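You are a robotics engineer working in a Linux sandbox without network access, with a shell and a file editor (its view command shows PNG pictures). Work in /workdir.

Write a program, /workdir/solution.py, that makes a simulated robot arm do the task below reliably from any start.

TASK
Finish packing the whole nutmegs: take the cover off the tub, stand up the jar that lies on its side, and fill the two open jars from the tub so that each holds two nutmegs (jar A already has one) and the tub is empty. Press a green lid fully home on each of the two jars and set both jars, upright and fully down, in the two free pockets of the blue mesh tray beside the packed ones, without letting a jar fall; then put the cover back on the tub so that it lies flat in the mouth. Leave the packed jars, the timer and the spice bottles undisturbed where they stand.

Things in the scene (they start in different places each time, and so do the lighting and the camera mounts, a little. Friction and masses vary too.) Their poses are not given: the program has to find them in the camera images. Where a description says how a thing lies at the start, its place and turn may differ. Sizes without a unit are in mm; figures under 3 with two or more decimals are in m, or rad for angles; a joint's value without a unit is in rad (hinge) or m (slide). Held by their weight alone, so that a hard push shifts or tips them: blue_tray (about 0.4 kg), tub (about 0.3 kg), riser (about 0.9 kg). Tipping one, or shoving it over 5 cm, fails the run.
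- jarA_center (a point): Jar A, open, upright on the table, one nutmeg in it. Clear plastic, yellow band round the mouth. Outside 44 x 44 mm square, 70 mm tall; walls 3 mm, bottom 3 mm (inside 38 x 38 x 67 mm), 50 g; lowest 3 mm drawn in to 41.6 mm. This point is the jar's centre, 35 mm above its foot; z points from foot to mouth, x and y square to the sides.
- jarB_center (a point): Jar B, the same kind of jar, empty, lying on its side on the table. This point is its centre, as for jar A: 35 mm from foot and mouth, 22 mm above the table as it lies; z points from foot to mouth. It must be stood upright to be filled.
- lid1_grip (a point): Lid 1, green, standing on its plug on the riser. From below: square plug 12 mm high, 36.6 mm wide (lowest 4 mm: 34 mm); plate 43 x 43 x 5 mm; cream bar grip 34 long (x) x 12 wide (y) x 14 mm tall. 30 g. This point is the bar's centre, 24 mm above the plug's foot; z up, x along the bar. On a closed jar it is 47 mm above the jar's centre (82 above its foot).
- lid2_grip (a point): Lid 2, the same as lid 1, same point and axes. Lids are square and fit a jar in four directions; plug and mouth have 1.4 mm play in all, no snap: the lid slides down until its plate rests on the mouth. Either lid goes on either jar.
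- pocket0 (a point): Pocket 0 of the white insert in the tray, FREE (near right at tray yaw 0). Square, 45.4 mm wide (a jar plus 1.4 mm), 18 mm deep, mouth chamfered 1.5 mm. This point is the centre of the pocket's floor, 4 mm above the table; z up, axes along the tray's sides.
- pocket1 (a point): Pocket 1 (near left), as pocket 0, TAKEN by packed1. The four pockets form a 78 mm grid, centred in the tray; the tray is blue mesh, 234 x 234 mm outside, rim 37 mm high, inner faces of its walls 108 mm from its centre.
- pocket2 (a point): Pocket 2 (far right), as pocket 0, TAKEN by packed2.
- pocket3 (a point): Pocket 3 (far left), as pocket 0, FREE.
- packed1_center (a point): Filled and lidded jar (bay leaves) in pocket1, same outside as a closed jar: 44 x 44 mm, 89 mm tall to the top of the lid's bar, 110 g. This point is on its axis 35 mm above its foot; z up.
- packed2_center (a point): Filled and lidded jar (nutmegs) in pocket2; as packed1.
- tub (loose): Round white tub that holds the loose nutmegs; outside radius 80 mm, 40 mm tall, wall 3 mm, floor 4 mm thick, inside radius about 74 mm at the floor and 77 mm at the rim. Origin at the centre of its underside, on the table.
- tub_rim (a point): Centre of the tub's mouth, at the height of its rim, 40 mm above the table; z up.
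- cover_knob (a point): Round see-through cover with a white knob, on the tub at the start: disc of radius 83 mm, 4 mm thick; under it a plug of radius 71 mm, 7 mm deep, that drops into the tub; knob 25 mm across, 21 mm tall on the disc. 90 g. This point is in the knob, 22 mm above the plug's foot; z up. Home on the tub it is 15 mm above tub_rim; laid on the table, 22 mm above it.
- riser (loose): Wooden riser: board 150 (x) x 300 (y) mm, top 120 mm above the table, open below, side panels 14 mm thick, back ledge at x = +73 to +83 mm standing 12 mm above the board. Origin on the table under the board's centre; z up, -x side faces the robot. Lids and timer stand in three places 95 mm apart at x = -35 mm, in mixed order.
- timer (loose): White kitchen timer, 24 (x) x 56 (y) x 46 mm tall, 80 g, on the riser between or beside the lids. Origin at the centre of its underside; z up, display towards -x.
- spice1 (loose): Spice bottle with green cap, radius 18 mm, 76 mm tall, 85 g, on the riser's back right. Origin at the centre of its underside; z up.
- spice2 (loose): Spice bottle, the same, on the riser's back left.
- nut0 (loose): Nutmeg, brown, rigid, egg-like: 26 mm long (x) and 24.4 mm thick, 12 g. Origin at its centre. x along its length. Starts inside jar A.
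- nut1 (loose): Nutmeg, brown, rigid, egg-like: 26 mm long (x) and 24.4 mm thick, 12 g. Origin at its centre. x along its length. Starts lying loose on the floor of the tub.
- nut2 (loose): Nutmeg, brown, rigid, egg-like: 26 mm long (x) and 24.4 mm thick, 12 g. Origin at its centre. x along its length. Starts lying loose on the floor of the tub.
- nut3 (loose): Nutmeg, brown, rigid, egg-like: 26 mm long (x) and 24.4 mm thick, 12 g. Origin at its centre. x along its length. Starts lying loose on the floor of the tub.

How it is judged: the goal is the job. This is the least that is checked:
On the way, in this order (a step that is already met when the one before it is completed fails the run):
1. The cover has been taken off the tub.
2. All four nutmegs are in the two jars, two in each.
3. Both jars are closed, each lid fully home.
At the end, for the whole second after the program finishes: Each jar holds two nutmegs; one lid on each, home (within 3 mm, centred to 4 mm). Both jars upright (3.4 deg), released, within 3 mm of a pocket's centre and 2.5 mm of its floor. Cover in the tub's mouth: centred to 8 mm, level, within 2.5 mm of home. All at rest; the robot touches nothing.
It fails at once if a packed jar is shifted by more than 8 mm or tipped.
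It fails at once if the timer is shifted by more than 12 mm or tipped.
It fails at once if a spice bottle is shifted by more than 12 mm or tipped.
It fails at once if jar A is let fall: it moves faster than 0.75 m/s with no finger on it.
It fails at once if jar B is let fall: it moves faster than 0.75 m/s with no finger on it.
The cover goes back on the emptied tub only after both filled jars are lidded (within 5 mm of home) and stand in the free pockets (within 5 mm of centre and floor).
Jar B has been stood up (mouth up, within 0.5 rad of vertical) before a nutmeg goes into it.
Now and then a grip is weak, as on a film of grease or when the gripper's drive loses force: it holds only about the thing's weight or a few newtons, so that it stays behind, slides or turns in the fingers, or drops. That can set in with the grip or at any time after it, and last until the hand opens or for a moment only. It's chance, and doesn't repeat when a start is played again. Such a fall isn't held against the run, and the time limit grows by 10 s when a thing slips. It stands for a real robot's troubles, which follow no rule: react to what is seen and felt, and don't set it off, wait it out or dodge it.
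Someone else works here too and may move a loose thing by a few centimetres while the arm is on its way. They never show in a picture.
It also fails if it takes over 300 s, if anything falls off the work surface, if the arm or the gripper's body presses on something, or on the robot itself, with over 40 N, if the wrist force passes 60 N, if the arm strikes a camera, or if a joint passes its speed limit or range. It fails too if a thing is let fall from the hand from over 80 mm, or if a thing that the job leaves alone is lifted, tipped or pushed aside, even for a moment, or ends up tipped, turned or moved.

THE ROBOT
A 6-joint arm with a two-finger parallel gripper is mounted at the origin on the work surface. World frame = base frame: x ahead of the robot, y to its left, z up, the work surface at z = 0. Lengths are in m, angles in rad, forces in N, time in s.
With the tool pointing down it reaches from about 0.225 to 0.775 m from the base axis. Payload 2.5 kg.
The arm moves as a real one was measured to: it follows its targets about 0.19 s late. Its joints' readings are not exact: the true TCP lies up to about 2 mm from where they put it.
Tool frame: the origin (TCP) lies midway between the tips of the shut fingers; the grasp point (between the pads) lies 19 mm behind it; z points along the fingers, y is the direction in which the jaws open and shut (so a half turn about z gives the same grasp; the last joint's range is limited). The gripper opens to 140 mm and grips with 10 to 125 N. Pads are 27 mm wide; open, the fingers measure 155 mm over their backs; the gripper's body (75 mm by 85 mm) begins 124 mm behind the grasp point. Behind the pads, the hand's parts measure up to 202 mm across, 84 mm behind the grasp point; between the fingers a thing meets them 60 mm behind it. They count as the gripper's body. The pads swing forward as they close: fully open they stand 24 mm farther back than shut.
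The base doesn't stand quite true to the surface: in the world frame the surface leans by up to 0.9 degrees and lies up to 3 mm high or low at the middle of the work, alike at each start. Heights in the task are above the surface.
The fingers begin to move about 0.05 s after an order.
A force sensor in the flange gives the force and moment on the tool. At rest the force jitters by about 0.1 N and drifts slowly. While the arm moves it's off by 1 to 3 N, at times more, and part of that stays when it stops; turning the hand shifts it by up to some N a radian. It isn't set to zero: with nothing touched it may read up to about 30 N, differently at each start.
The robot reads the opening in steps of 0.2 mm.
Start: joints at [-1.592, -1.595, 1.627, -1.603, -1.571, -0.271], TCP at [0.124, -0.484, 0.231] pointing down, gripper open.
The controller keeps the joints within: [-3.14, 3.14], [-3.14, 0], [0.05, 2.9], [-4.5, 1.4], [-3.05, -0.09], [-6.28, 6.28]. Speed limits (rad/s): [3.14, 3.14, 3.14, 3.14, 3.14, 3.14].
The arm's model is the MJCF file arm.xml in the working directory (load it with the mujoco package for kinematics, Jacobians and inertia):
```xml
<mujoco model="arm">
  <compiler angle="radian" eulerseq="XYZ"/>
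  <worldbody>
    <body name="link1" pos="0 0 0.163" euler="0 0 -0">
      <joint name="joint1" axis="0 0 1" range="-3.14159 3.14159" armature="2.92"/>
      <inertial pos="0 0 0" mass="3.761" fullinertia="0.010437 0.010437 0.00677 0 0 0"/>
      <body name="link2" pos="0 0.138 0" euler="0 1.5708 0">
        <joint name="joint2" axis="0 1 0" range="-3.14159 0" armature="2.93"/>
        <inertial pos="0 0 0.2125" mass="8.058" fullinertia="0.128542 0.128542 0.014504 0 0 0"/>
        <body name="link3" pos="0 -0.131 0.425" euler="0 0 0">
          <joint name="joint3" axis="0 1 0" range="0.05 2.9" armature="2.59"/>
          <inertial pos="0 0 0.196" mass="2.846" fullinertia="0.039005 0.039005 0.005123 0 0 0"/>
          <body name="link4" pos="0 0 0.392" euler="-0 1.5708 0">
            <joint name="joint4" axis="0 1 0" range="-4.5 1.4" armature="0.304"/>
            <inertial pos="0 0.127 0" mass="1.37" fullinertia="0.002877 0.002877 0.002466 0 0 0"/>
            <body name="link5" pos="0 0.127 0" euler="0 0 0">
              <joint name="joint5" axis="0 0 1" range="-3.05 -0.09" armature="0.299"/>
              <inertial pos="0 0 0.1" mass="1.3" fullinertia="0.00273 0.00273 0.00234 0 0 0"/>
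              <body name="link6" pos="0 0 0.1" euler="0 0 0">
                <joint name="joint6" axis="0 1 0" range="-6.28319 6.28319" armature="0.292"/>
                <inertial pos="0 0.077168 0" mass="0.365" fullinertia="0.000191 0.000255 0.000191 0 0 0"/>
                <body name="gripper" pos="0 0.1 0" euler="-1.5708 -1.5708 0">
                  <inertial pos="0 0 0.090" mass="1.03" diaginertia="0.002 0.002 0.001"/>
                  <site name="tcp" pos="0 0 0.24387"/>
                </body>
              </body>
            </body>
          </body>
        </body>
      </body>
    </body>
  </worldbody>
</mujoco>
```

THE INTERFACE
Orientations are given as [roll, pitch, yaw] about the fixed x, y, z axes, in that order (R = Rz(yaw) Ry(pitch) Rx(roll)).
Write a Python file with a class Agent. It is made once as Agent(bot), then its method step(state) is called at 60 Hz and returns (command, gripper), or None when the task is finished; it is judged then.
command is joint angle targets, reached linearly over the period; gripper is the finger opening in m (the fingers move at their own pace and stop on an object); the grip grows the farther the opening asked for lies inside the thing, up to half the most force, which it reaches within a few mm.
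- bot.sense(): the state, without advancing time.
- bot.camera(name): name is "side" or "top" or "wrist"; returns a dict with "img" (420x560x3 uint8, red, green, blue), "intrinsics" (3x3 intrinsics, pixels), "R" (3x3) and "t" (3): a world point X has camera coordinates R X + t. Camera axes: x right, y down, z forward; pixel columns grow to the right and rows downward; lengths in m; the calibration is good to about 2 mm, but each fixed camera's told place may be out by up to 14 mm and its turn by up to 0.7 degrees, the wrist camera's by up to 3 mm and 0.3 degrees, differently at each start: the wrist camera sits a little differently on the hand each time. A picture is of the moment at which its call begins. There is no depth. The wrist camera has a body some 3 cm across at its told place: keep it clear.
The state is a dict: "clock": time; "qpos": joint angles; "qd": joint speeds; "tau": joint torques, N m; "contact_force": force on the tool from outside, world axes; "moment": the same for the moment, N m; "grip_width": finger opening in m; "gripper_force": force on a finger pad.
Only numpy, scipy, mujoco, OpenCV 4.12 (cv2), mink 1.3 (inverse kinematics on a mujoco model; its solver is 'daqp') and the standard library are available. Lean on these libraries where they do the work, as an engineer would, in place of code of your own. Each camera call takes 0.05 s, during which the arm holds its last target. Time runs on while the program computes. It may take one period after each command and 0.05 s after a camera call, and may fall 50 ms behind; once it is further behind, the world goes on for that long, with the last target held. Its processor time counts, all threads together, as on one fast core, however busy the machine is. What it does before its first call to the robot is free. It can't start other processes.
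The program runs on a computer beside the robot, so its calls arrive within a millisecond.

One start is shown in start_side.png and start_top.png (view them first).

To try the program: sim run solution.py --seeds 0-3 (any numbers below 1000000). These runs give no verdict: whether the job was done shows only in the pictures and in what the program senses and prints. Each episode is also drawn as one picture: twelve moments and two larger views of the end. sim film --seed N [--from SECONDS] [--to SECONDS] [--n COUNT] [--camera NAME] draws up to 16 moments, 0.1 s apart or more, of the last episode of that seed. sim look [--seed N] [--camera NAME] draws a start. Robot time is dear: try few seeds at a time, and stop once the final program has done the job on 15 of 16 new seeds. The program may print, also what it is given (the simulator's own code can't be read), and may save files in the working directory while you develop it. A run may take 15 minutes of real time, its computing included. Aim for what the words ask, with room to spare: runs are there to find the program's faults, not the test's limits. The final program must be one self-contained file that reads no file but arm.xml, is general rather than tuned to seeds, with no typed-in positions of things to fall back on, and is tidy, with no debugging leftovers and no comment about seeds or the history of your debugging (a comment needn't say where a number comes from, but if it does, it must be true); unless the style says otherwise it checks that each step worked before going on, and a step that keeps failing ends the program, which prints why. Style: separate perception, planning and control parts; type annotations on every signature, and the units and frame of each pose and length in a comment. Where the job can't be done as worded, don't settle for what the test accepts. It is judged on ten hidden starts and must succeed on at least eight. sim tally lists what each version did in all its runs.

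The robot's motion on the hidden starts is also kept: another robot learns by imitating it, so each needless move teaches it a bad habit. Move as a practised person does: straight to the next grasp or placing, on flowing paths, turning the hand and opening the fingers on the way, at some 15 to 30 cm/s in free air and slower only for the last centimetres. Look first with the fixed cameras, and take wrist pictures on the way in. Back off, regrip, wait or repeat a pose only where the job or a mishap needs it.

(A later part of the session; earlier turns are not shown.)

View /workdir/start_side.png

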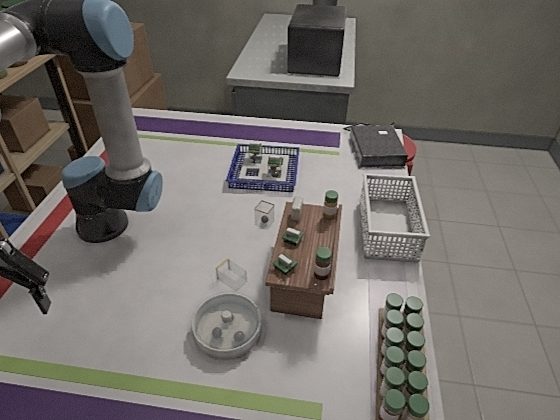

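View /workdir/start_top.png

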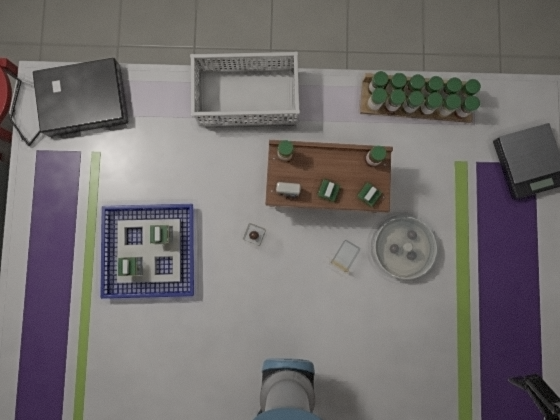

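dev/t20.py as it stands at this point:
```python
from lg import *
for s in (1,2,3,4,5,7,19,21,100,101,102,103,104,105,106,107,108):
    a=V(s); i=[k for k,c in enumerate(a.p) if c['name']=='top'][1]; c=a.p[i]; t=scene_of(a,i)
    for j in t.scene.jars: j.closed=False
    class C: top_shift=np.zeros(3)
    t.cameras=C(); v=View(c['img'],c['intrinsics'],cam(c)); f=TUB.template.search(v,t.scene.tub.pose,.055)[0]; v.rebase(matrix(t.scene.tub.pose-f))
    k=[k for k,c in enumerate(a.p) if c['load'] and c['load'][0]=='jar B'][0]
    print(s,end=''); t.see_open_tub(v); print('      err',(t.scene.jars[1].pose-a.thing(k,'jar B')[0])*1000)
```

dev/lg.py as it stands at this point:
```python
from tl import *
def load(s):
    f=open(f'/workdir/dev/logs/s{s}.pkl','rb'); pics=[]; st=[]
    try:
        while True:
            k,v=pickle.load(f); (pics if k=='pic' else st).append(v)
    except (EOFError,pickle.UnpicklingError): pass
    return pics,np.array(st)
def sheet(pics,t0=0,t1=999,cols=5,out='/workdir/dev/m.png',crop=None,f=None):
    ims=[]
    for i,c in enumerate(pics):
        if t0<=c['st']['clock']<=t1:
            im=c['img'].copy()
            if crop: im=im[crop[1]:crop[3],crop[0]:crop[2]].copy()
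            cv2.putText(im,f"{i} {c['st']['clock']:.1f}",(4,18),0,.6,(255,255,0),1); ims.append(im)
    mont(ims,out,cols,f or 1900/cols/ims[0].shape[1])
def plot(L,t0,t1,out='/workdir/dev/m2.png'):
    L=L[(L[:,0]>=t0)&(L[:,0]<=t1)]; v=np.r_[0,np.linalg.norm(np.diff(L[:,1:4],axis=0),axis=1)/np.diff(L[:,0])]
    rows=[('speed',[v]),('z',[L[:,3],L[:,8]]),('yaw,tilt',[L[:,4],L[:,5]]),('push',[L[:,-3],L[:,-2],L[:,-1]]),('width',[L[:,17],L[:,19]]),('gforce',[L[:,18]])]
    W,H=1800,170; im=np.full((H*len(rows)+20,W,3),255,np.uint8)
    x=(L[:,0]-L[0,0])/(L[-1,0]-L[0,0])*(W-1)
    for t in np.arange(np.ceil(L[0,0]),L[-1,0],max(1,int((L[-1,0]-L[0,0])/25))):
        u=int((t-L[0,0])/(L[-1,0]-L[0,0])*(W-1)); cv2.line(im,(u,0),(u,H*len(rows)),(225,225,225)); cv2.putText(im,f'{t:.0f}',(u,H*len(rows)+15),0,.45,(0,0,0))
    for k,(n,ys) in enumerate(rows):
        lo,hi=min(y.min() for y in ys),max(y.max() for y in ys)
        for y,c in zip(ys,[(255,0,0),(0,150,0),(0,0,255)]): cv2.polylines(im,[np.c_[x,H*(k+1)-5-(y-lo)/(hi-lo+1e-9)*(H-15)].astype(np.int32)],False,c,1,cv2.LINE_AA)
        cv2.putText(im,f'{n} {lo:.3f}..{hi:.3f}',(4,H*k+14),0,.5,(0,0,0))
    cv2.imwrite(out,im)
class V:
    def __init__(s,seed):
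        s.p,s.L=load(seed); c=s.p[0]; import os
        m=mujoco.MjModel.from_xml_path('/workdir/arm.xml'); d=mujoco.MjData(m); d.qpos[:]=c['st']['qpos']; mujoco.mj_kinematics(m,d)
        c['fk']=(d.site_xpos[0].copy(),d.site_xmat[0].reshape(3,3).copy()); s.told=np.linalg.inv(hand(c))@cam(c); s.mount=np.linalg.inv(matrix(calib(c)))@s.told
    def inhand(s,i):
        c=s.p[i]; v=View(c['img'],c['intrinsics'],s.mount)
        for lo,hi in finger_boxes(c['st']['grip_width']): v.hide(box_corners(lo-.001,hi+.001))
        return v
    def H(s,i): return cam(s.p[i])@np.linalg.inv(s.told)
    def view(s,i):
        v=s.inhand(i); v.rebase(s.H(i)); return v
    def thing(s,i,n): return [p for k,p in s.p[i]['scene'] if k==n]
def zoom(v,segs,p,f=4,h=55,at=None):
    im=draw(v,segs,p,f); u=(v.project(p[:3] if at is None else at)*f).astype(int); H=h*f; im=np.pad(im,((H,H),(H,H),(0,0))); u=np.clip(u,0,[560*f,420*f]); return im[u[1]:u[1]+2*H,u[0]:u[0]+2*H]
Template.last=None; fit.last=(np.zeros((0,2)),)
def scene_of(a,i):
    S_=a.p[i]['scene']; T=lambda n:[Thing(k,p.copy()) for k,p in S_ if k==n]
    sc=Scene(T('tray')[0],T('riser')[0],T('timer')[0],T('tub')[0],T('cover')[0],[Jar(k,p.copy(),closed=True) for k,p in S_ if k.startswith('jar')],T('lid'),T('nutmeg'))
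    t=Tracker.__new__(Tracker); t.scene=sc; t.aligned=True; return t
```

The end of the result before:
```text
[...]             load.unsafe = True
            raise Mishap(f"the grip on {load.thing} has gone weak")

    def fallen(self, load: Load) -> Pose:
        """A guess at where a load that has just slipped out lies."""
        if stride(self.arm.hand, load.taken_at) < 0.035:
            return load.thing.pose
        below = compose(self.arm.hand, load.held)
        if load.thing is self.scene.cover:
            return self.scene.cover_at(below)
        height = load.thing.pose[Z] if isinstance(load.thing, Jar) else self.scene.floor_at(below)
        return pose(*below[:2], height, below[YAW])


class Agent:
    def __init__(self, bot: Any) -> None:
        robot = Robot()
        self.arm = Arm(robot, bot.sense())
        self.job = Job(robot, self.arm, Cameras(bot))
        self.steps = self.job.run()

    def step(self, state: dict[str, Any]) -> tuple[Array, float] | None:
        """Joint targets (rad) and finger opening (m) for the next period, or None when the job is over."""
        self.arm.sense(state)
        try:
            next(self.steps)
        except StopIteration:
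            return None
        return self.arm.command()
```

```bash
cd /workdir/dev; cat > t20.py <<'E'
from lg import *
for s,t0,t1 in ((103,25.7,28.4),(104,22.9,25.6)):
    L=load(s)[1]; print(s); print(L[(L[:,0]>t0)&(L[:,0]<t1)][::9][:,[0,3,17,18,19]].T.round(4))
for s in (1,2,3,4,5,7,19,21,100,101,102,103,104,105,106,107,108):
  a=V(s); out=[]
  for i,c in enumerate(a.p):
    if c['load'] and c['load'][0]=='nutmeg' and c['name']=='wrist':
        h=c['load'][1]; v=a.inhand(i); pts=h[:3]+circle(.006,0,12)
        out.append(f"{v.share_of('brown',pts,.25):.1f}/{np.median(sample(v.brown,v.project(pts)[None])):.1f}")
  print(s,*out)
E
python t20.py
```

```text
103
[[25.7083 25.8583 26.0083 26.1583 26.3583 26.5083 26.6583 26.8083 26.9583 27.1083 27.2583 27.4083 27.5583 27.7083 27.8583 28.0083 28.1583 28.3083]
 [ 0.1395  0.1465  0.1692  0.1817  0.181   0.1777  0.1674  0.1573  0.1533  0.1508  0.1481  0.1454  0.1427  0.1409  0.1399  0.1388  0.1378  0.1368]
 [ 0.0105  0.0117  0.0117  0.0117  0.0117  0.0117  0.0117  0.0117  0.0117  0.0117  0.0117  0.0117  0.0117  0.0117  0.0117  0.0117  0.0117  0.0177]
 [24.1589  5.5803  3.3334  3.3174  3.3139  3.3149  3.314   3.313   3.3138  3.314   3.3136  3.3134  3.3146  3.3138  3.3136  3.4073  3.3736  0.7571]
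 [ 0.0096  0.0096  0.0096  0.0096  0.0096  0.0096  0.0096  0.0096  0.0096  0.0096  0.0096  0.0096  0.0096  0.0096  0.0096  0.0096  0.0096  0.034 ]]
104
[[22.9083 23.0583 23.2083 23.3583 23.5583 23.7083 23.8583 24.0083 24.1583 24.3083 24.4583 24.6083 24.7583 24.9083 25.0583 25.2083 25.3583 25.5083]
 [ 0.0115  0.0145  0.0333  0.057   0.0601  0.0578  0.047   0.034   0.0269  0.0242  0.0216  0.0189  0.0162  0.0137  0.0124  0.0114  0.0103  0.0093]
 [ 0.0231  0.0231  0.0254  0.0254  0.0254  0.0254  0.0254  0.0254  0.0254  0.0254  0.0254  0.0254  0.0254  0.0254  0.0254  0.0254  0.0254  0.0254]
 [35.3002 34.8745  3.7995  3.7151  3.7109  3.711   3.7108  3.7107  3.7105  3.7108  3.7104  3.7115  3.7114  3.7105  3.7109  3.7106  3.778   3.7483]
 [ 0.0218  0.0218  0.0218  0.0218  0.0218  0.0218  0.0218  0.0218  0.0218  0.0218  0.0218  0.0218  0.0218  0.0218  0.0218  0.0218  0.0218  0.04  ]]
1 1.0/1.2 1.0/1.1 1.0/1.0 1.0/0.9 1.0/1.3 1.0/1.2
2 1.0/1.9 1.0/1.8 1.0/1.8 1.0/1.8 1.0/1.8 1.0/1.8 1.0/1.7
3 1.0/2.0 1.0/2.0 1.0/2.0 1.0/2.2 1.0/2.0 1.0/2.0
4 1.0/1.1 1.0/1.1 1.0/1.5 1.0/1.3 1.0/1.3 1.0/1.2
5 1.0/1.6 0.9/1.7 1.0/1.8 1.0/1.7 1.0/1.7 1.0/1.5
7 0.0/-0.0 1.0/1.9 1.0/2.0 1.0/2.0 1.0/2.0 1.0/2.0 1.0/2.0
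19 1.0/2.1 1.0/2.1 1.0/2.2 1.0/2.1 1.0/2.2 1.0/2.2
21 1.0/1.8 1.0/1.7 1.0/2.0 1.0/1.9 1.0/1.9 1.0/1.8
100 1.0/0.6 1.0/0.6 1.0/0.9 1.0/0.7 1.0/1.0 1.0/1.0
101 1.0/2.0 1.0/2.0 1.0/2.0 1.0/1.9 1.0/1.9 1.0/1.9
102 1.0/2.1 1.0/2.0 1.0/2.0 1.0/2.0 1.0/2.0 1.0/2.0
103 1.0/1.0 1.0/0.8 1.0/1.0 1.0/1.1 1.0/0.9 1.0/0.9
104 1.0/0.7 1.0/0.7 1.0/0.7 1.0/0.8 1.0/1.1 1.0/0.6 1.0/0.7
105 1.0/1.7 1.0/1.7 1.0/1.9 1.0/2.0 1.0/2.1 1.0/2.1
106 0.8/0.3 0.9/0.3 0.8/0.3 1.0/0.4 0.8/0.3 1.0/0.4
107 1.0/1.9 1.0/2.0 1.0/1.7 1.0/1.7 1.0/1.9 1.0/1.9
108 1.0/0.6 1.0/0.6 1.0/0.5 1.0/0.6 1.0/0.5 1.0/0.5
```

```bash
cd /workdir; md5sum solution.py; sim run solution.py --seeds 2000-2003 | tee dev/final1.out | grep -v -E "^ +[0-9.]+ s  (take|look|stand|put a|close|set|put the cover|withdraw)"
```

```text
c63e290c3dd18637e39131a30210e9de  solution.py
seed 2000: ran (56.49 s, 0.17 s of it while the program computed)
  peaks (forces smoothed over 0.04 s; joint_speed as a share of its limit): {'wrist_N': 7.0, 'joint_speed': 0.44}; upsets: ['jarB was moved 18 mm at 6.4 s']
  printed:
      40.5 s    the lid caught 8 mm above its seat
      55.2 s  done
seed 2001: ran (55.02 s, 0.23 s of it while the program computed)
  peaks (forces smoothed over 0.04 s; joint_speed as a share of its limit): {'wrist_N': 6.67, 'joint_speed': 0.48}
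  printed:
      53.7 s  done
seed 2002: ran (58.42 s, 0.17 s of it while the program computed)
  peaks (forces smoothed over 0.04 s; joint_speed as a share of its limit): {'wrist_N': 7.61, 'joint_speed': 0.39}
  printed:
      13.3 s    the grip on the nutmeg has gone weak
      13.5 s  put the nutmeg down
      15.7 s  find the nutmeg
      57.1 s  done
seed 2003: ran (53.69 s, 0.17 s of it while the program computed)
  peaks (forces smoothed over 0.04 s; joint_speed as a share of its limit): {'wrist_N': 6.53, 'joint_speed': 0.61}
  printed:
      52.4 s  done
seed 2000 drawn, picture: /workdir/pics/film_61_2000.png
seed 2001 drawn, picture: /workdir/pics/film_61_2001.png
seed 2002 drawn, picture: /workdir/pics/film_61_2002.png
seed 2003 drawn, picture: /workdir/pics/film_61_2003.png
4 run
```

```bash
cd /workdir; cat > dev/ends.py <<'E'
import sys,glob,cv2,numpy as np
rows=[]
for s in sys.argv[1:]:
    f=max(glob.glob(f'/workdir/pics/film_*_{s}.png'),key=lambda f:int(f.split('_')[1])); im=cv2.imread(f)[675:].copy()
    w=im[60:400,130:470]; t=im[:,600:]
    b=t[...,0].astype(int)-t[...,1]-2.5*abs(t[...,2].astype(int)-t[...,1]); y,x=np.unravel_index(cv2.blur((b>25).astype(np.float32),(95,95)).argmax(),b.shape)
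    y=max(y,65); x=max(x,65)
    r=np.hstack([cv2.resize(w,(450,450)),t[:450],cv2.resize(t[y-65:y+65,x-65:x+65],(450,450),interpolation=cv2.INTER_CUBIC)]); cv2.putText(r,s,(5,30),0,1,(0,255,255),2); rows.append(r)
cv2.imwrite('/workdir/dev/m.png',np.clip(np.vstack(rows)*1.25,0,255).astype(np.uint8))
E
python dev/ends.py 2000 2001 2002 2003
```

View /workdir/dev/m.png

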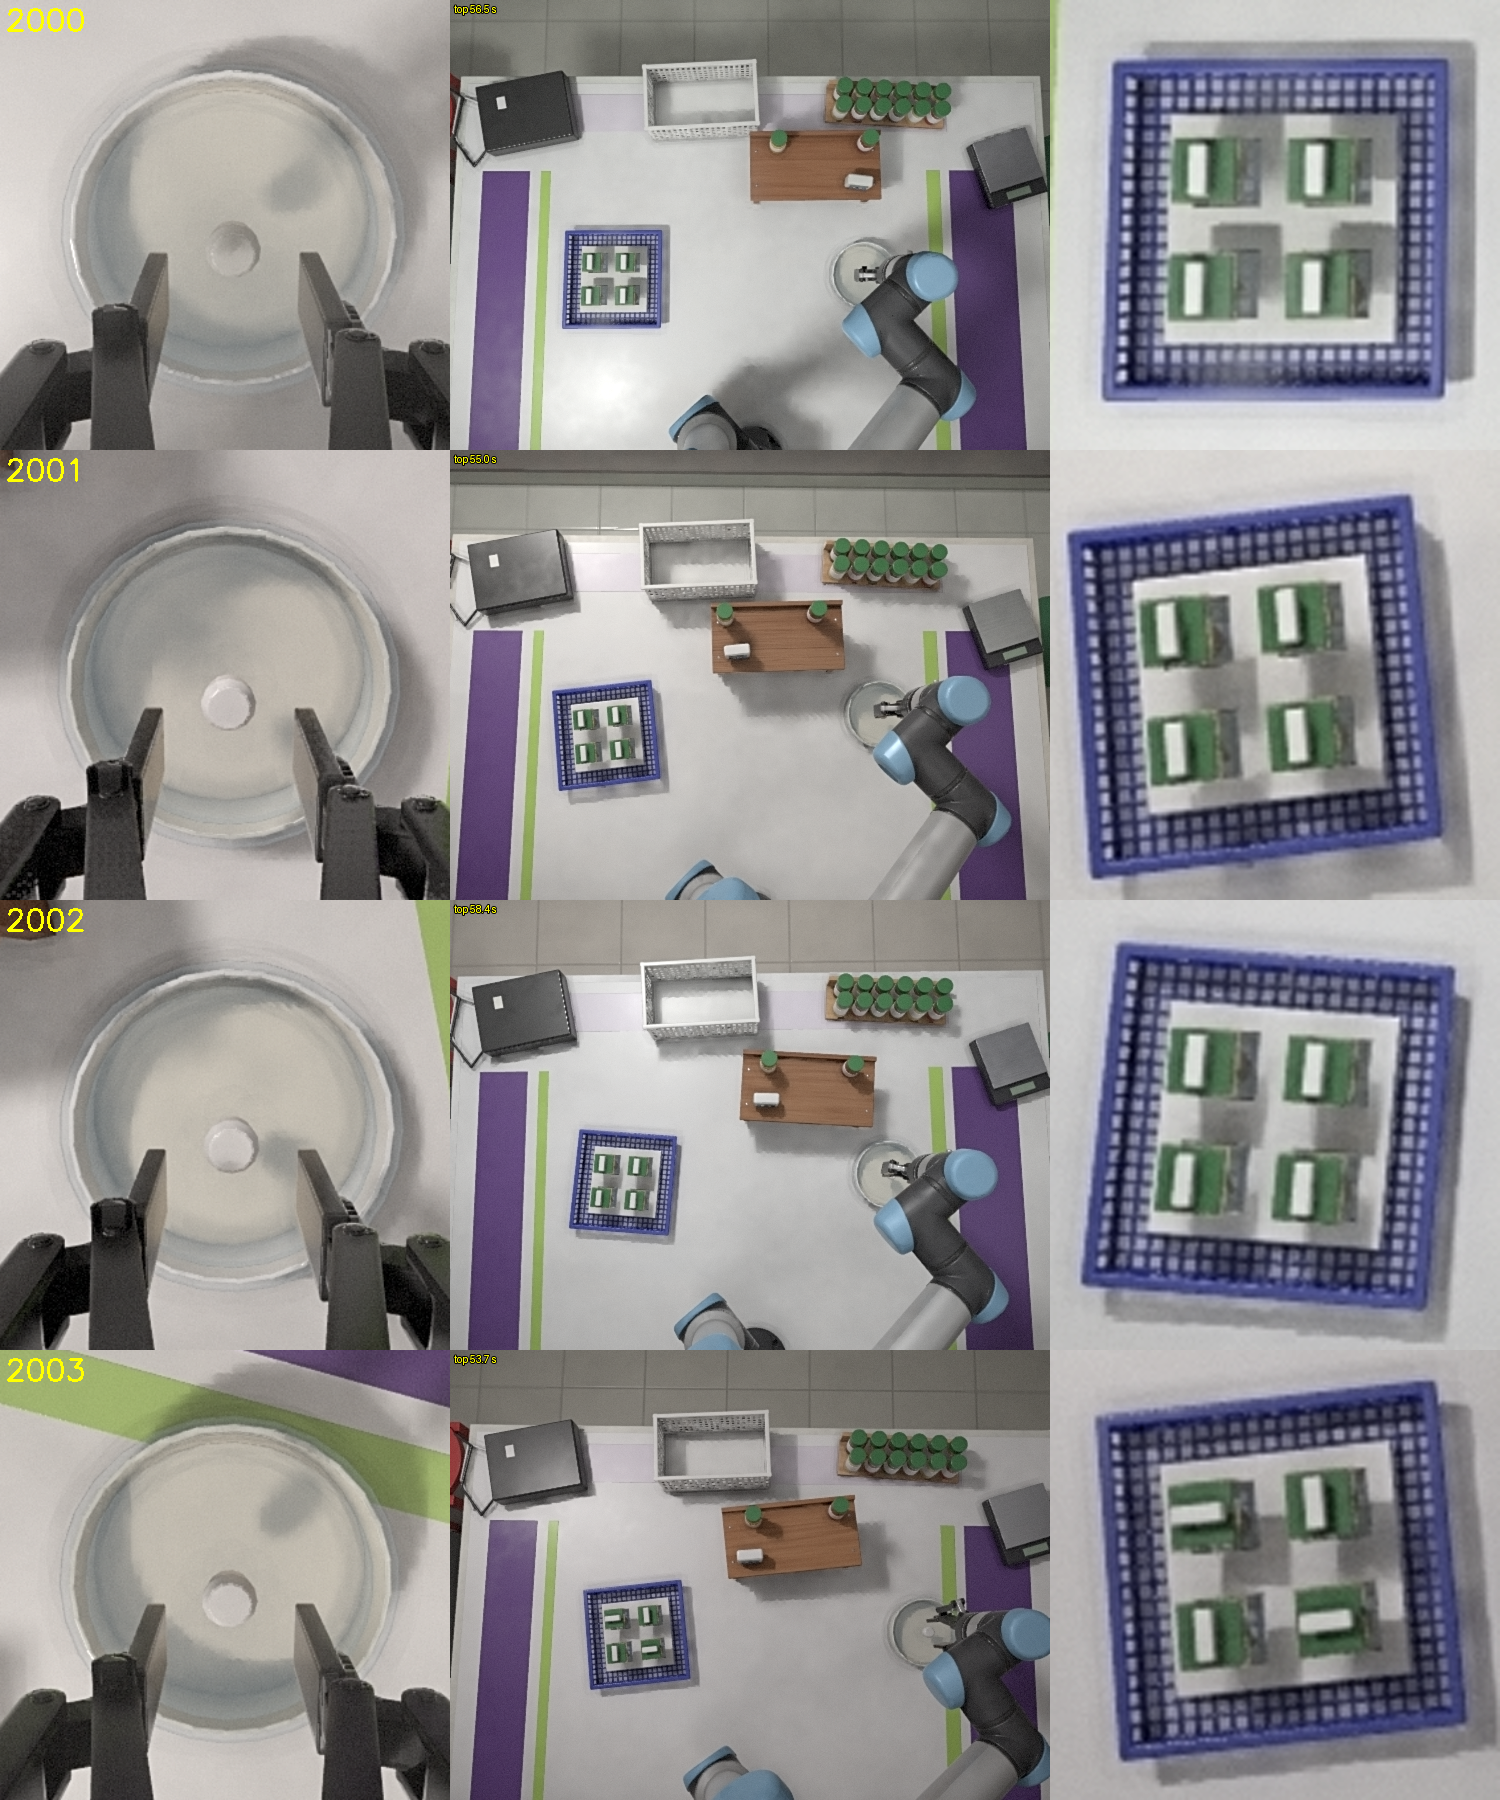

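```bash
cd /workdir; sim run solution.py --seeds 2004-2009 | tee dev/final2.out | grep -v -E "^ +[0-9.]+ s  (take|look|stand|put a|close|set|put the cover|withdraw)"; python dev/ends.py 2004 2005 2006 2007 2008 2009; python -c "
import cv2; im=cv2.imread('dev/m.png'); cv2.imwrite('dev/m.png',cv2.resize(im,None,fx=.72,fy=.72,interpolation=cv2.INTER_AREA))"
```

View /workdir/dev/m.png

```text
seed 2004: ran (54.33 s, 0.18 s of it while the program computed)
  peaks (forces smoothed over 0.04 s; joint_speed as a share of its limit): {'wrist_N': 7.06, 'joint_speed': 0.48}; upsets: ['jarB was moved 35 mm at 1.5 s']
  printed:
      43.3 s    jar A has slid in the fingers
      53.0 s  done
seed 2005: ran (60.52 s, 0.17 s of it while the program computed)
  peaks (forces smoothed over 0.04 s; joint_speed as a share of its limit): {'wrist_N': 6.85, 'joint_speed': 0.6}; upsets: ['jarB was moved 27 mm at 6.7 s']
  printed:
      20.0 s    the grip on the nutmeg has gone weak
      20.3 s  put the nutmeg down
      22.4 s  find the nutmeg
      59.2 s  done
seed 2006: ran (57.2 s, 0.17 s of it while the program computed)
  peaks (forces smoothed over 0.04 s; joint_speed as a share of its limit): {'wrist_N': 6.82, 'joint_speed': 0.49}; upsets: ['jarB was moved 24 mm at 1.9 s']
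  printed:
      17.6 s    the grip on the nutmeg has gone weak
      17.8 s  put the nutmeg down
      20.0 s  find the nutmeg
      55.9 s  done
seed 2007: ran (53.29 s, 0.23 s of it while the program computed)
  peaks (forces smoothed over 0.04 s; joint_speed as a share of its limit): {'wrist_N': 6.01, 'joint_speed': 0.49}; upsets: ['jarB was moved 34 mm at 1.7 s']
  printed:
      52.0 s  done
seed 2008: ran (54.99 s, 0.16 s of it while the program computed)
  peaks (forces smoothed over 0.04 s; joint_speed as a share of its limit): {'wrist_N': 6.81, 'joint_speed': 0.44}
  printed:
      44.5 s    jar A has slid in the fingers
      53.7 s  done
seed 2009: ran (55.64 s, 0.16 s of it while the program computed)
  peaks (forces smoothed over 0.04 s; joint_speed as a share of its limit): {'wrist_N': 8.17, 'joint_speed': 0.53}; upsets: ['jarB was moved 31 mm at 5.8 s']
  printed:
      54.3 s  done
seed 2004 drawn, picture: /workdir/pics/film_67_2004.png
seed 2005 drawn, picture: /workdir/pics/film_67_2005.png
seed 2006 drawn, picture: /workdir/pics/film_67_2006.png
seed 2007 drawn, picture: /workdir/pics/film_67_2007.png
seed 2008 drawn, picture: /workdir/pics/film_67_2008.png
seed 2009 drawn, picture: /workdir/pics/film_67_2009.png
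6 run
```

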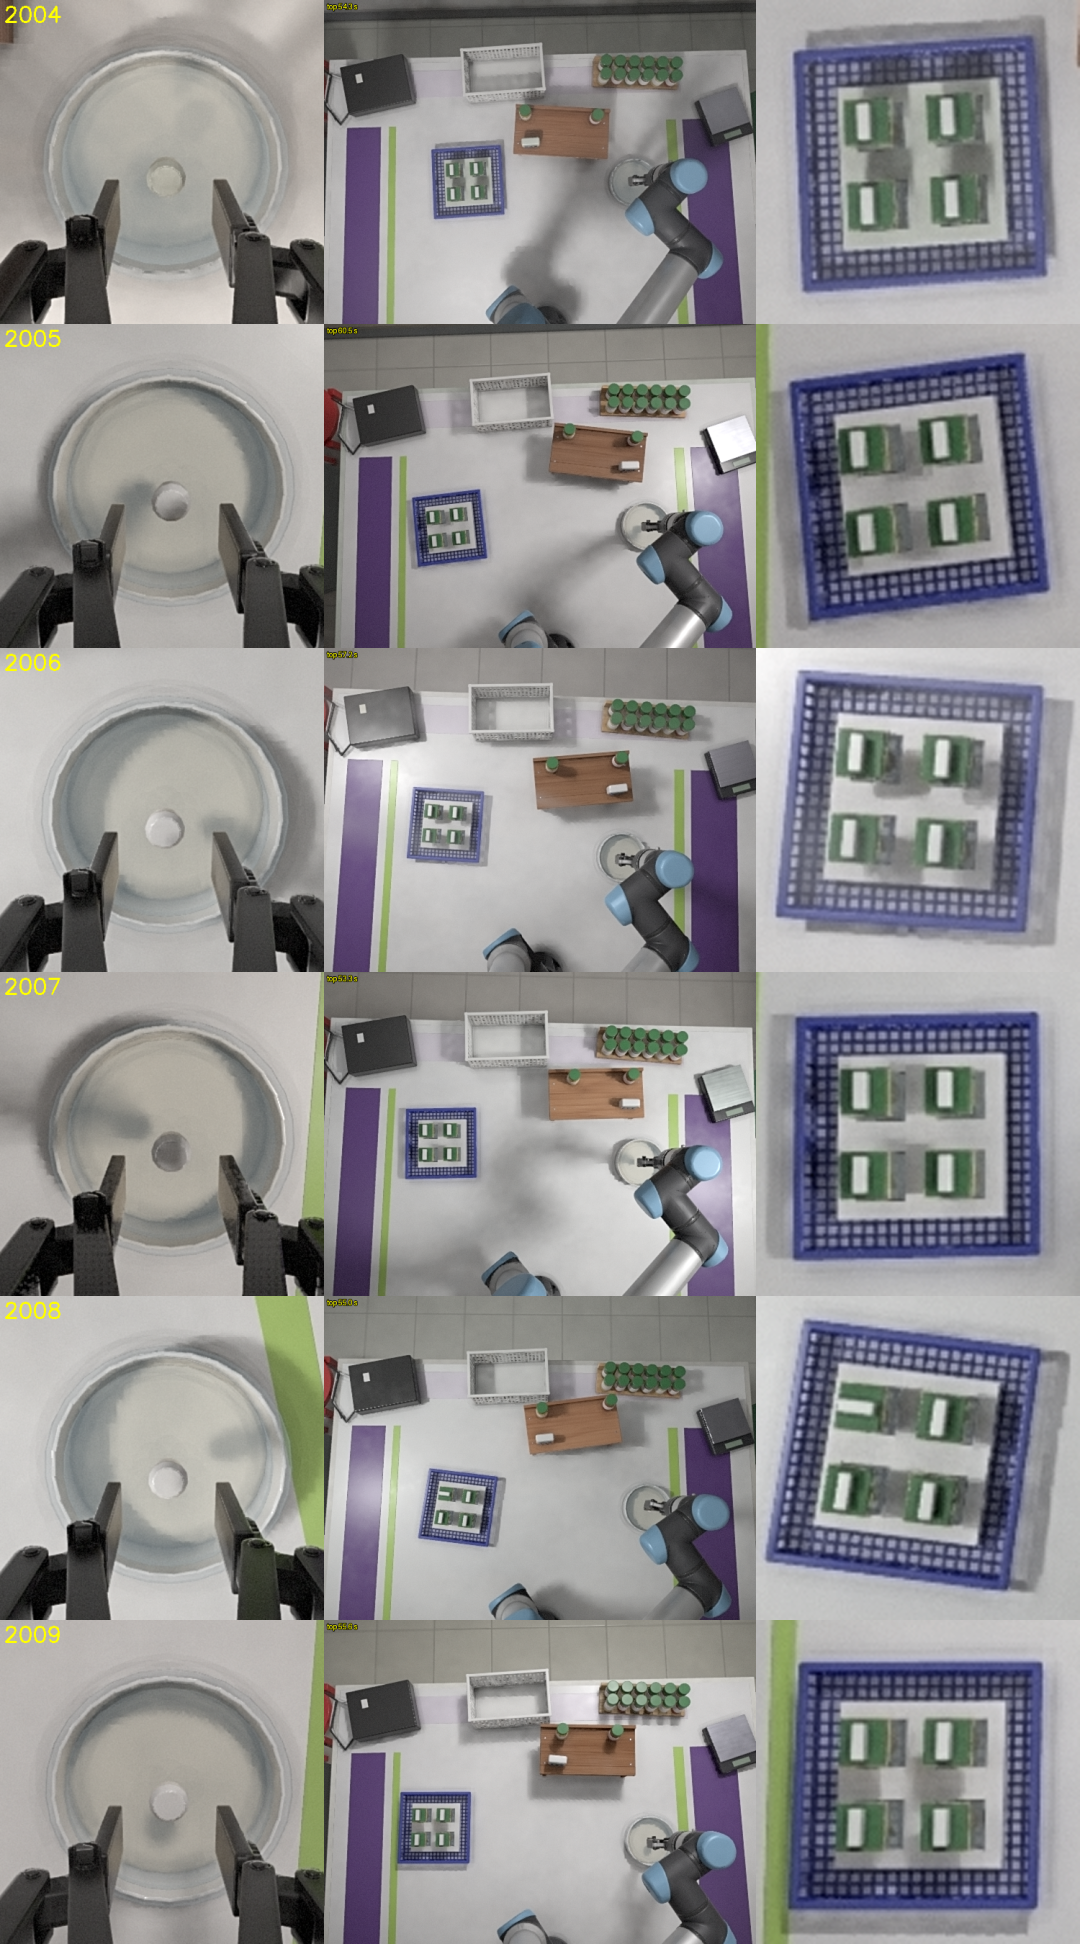

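```bash
cd /workdir; sim run solution.py --seeds 2010-2015 | tee dev/final3.out | grep -v -E "^ +[0-9.]+ s  (take|look|stand|put a|close|set|put the cover|withdraw)"; python dev/ends.py 2010 2011 2012 2013 2014 2015; python -c "
import cv2; im=cv2.imread('dev/m.png'); cv2.imwrite('dev/m.png',cv2.resize(im,None,fx=.72,fy=.72,interpolation=cv2.INTER_AREA))"
```

View /workdir/dev/m.png

```text
seed 2010: ran (53.35 s, 0.23 s of it while the program computed)
  peaks (forces smoothed over 0.04 s; joint_speed as a share of its limit): {'wrist_N': 8.45, 'joint_speed': 0.43}
  printed:
      52.0 s  done
seed 2011: ran (54.14 s, 0.17 s of it while the program computed)
  peaks (forces smoothed over 0.04 s; joint_speed as a share of its limit): {'wrist_N': 6.75, 'joint_speed': 0.58}; upsets: ['jarB was moved 30 mm at 6.6 s']
  printed:
      52.8 s  done
seed 2012: ran (58.82 s, 0.18 s of it while the program computed)
  peaks (forces smoothed over 0.04 s; joint_speed as a share of its limit): {'wrist_N': 6.26, 'joint_speed': 0.51}
  printed:
      23.1 s    the grip on the nutmeg has gone weak
      23.3 s  put the nutmeg down
      25.4 s  find the nutmeg
      57.5 s  done
seed 2013: ran (56.83 s, 0.17 s of it while the program computed)
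  peaks (forces smoothed over 0.04 s; joint_speed as a share of its limit): {'wrist_N': 18.18, 'joint_speed': 0.4}; upsets: ['jarB was moved 24 mm at 2.1 s']
  printed:
      28.4 s    the lid caught 12 mm above its seat
      30.0 s    the lid caught 12 mm above its seat
      55.5 s  done
seed 2014: ran (51.84 s, 0.16 s of it while the program computed)
  peaks (forces smoothed over 0.04 s; joint_speed as a share of its limit): {'wrist_N': 7.61, 'joint_speed': 0.48}; upsets: ['jarB was moved 28 mm at 1.8 s']
  printed:
      50.5 s  done
seed 2015: ran (13.01 s, 0.16 s of it while the program computed)
  peaks (forces smoothed over 0.04 s; joint_speed as a share of its limit): {'wrist_N': 9.07, 'joint_speed': 0.35}; upsets: ['jarB was moved 31 mm at 6.5 s']
  printed:
       7.0 s    jar B now needs another grasp
       7.1 s    jar A is in the way
      10.7 s    there is no room to take jar B
      10.9 s    there is no room to take jar B
      11.0 s    there is no room to take jar B
      11.2 s    there is no room to take jar B
      11.3 s    there is no room to take jar B
      11.4 s    there is no room to take jar B
      11.6 s    there is no room to take jar B
      11.7 s  giving up: could not stand jar B up in 8 tries, the last because there is no room to take jar B
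seed 2010 drawn, picture: /workdir/pics/film_73_2010.png
seed 2011 drawn, picture: /workdir/pics/film_73_2011.png
seed 2012 drawn, picture: /workdir/pics/film_73_2012.png
seed 2013 drawn, picture: /workdir/pics/film_73_2013.png
seed 2014 drawn, picture: /workdir/pics/film_73_2014.png
seed 2015 drawn, picture: /workdir/pics/film_73_2015.png
6 run
```

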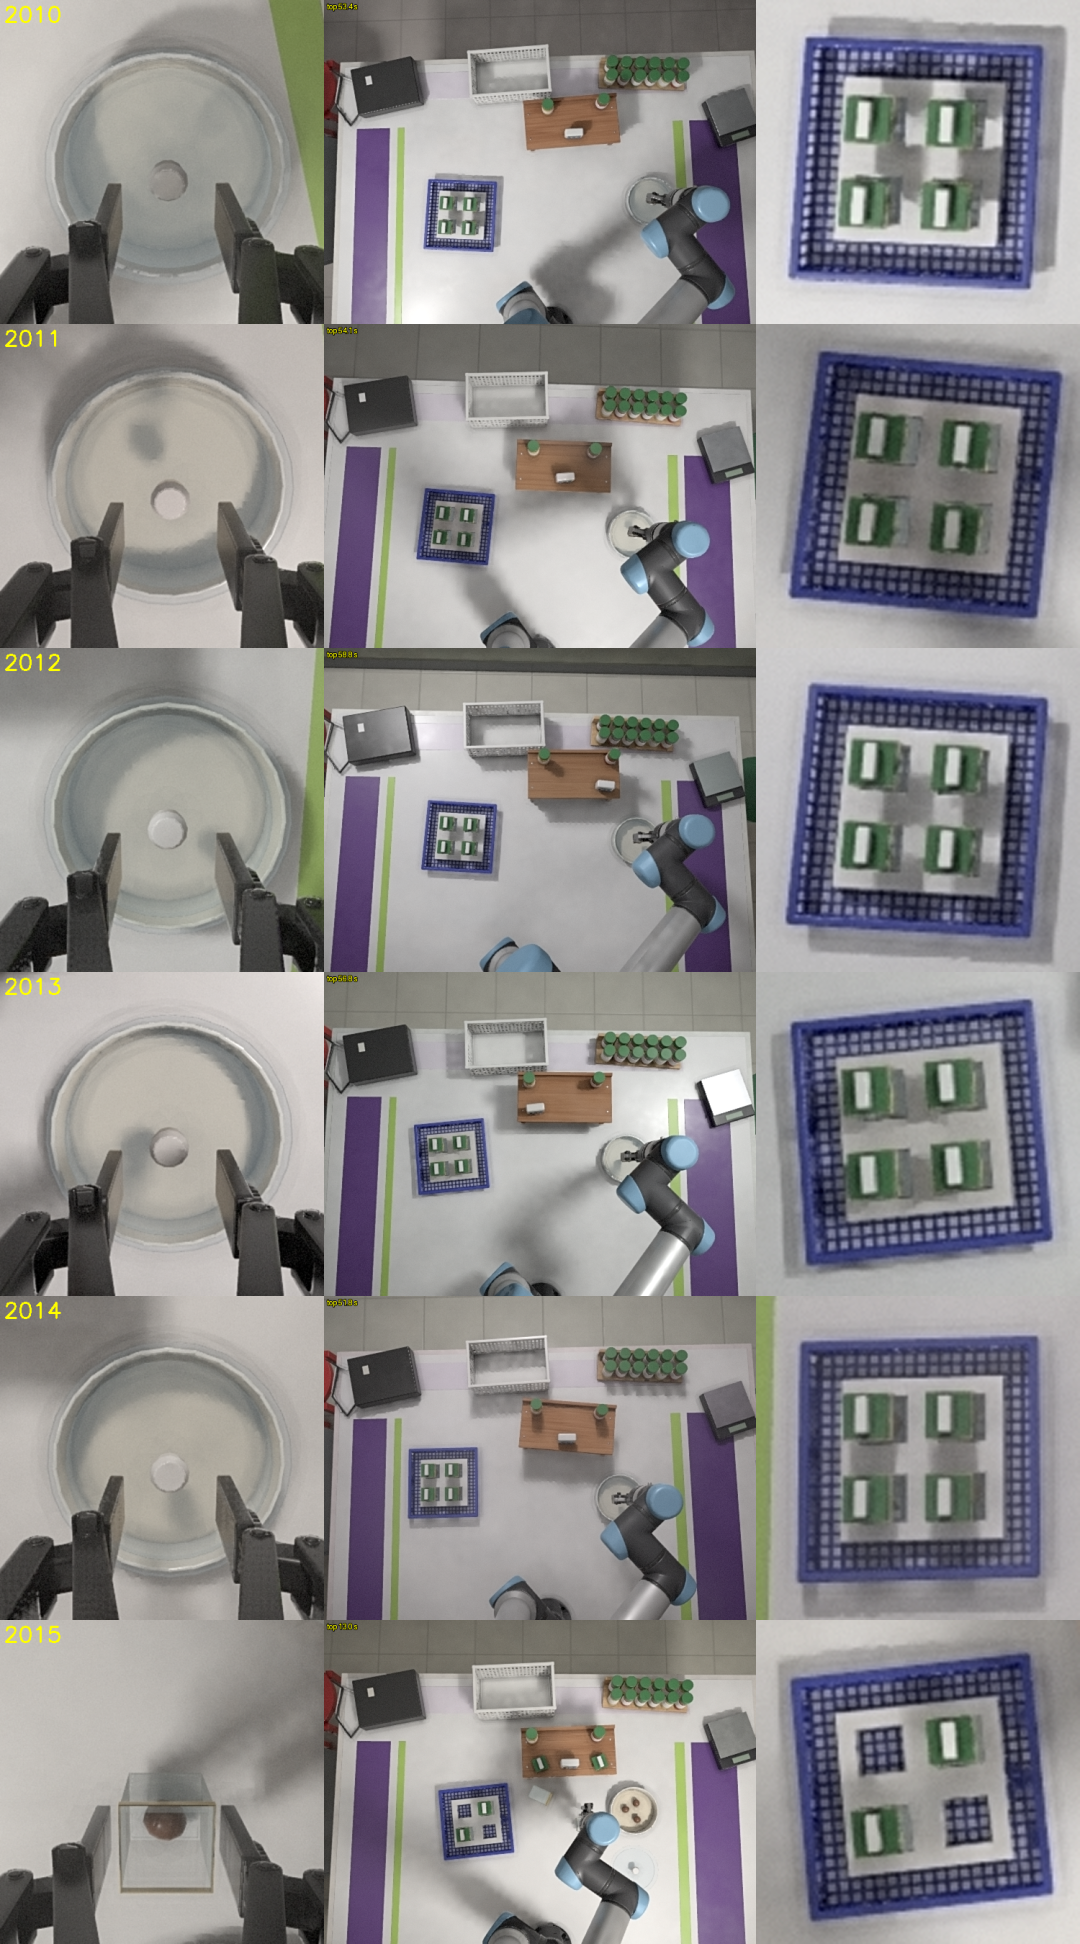

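```bash
cd /workdir; sim film --seed 2015 --from 5 --to 11 --n 4 --camera top; sim tally | tail -30; md5sum solution.py; cp $(ls -t pics/part_*_2015.png | head -1) dev/m.png
```

View /workdir/dev/m.png

```text
picture: /workdir/pics/part_1_2015.png
versions 1-7: 33 runs
version 8, dev/run.py: 1 runs, on seeds 0; peak wrist force 6 N, highest fall 47 mm, largest shift of a thing to be left alone 0 mm
version 9, dev/run.py: 2 runs, on seeds 0-1; peak wrist force 8 N, highest fall 35 mm, largest shift of a thing to be left alone 0 mm
version 10, dev/run.py: 2 runs, on seeds 2-3; peak wrist force 14 N, highest fall 47 mm, largest shift of a thing to be left alone 0 mm
version 11, dev/run.py: 3 runs, on seeds 3-5; peak wrist force 8 N, highest fall 47 mm, largest shift of a thing to be left alone 0 mm
version 12, dev/run.py: 1 runs, on seeds 6; peak wrist force 20 N, highest fall 22 mm, largest shift of a thing to be left alone 0 mm
version 13, dev/run.py: 1 runs, on seeds 6; peak wrist force 16 N, highest fall 35 mm, largest shift of a thing to be left alone 0 mm
version 14, dev/run.py: 1 runs, on seeds 7; peak wrist force 57 N, highest fall 136 mm, largest shift of a thing to be left alone 0 mm
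version 15, dev/run.py: 4 runs, on seeds 19,21,100-101; peak wrist force 17 N, highest fall 42 mm, largest shift of a thing to be left alone 0 mm
version 16, dev/run.py: 2 runs, on seeds 19,100; peak wrist force 8 N, highest fall 46 mm, largest shift of a thing to be left alone 0 mm
version 17, dev/run.py: 1 runs, on seeds 102; peak wrist force 18 N, highest fall 48 mm, largest shift of a thing to be left alone 0 mm
version 18, dev/run.py: 6 runs, on seeds 103-108; peak wrist force 8 N, highest fall 49 mm, largest shift of a thing to be left alone 0 mm
version 19, solution.py as it stands: 16 runs, on seeds 2000-2015; peak wrist force 18 N, highest fall 49 mm, largest shift of a thing to be left alone 0 mm
c63e290c3dd18637e39131a30210e9de  solution.py
```

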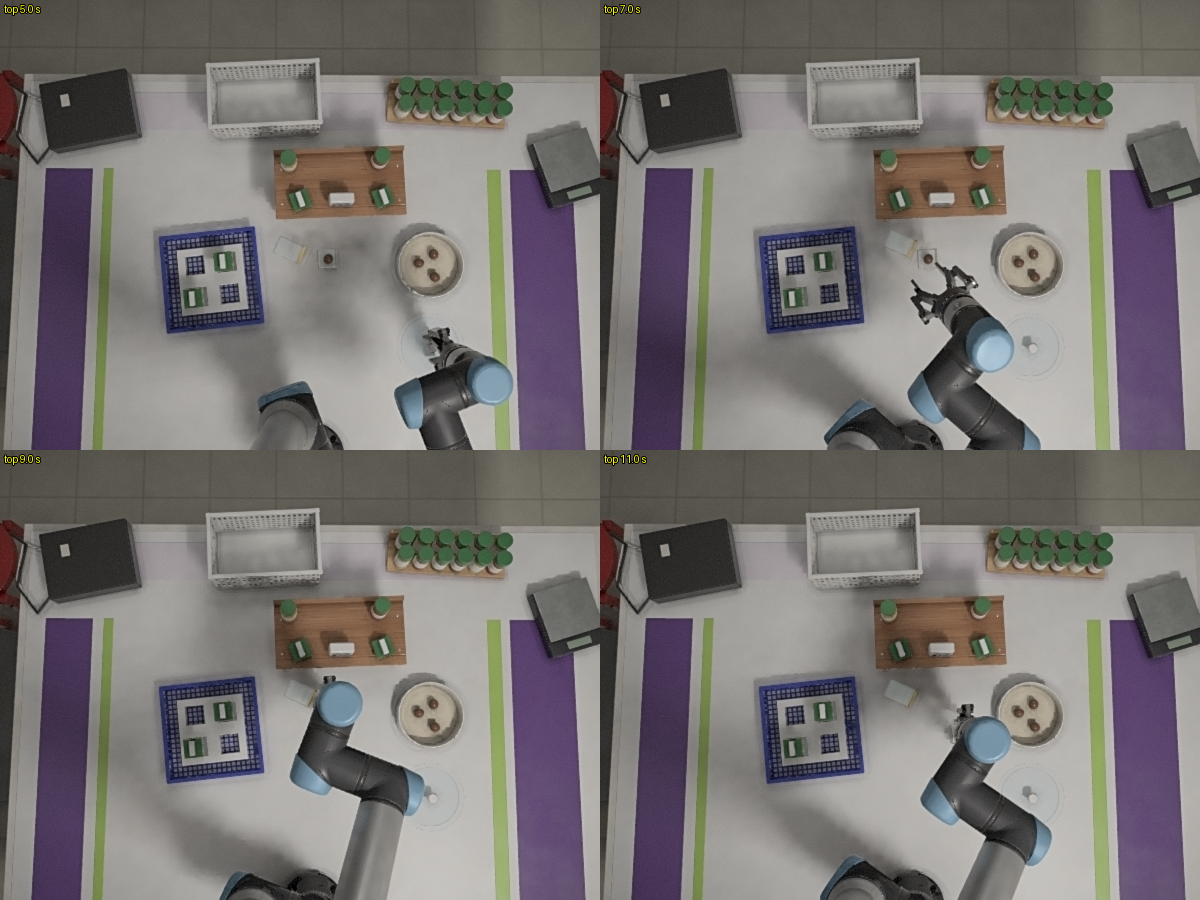

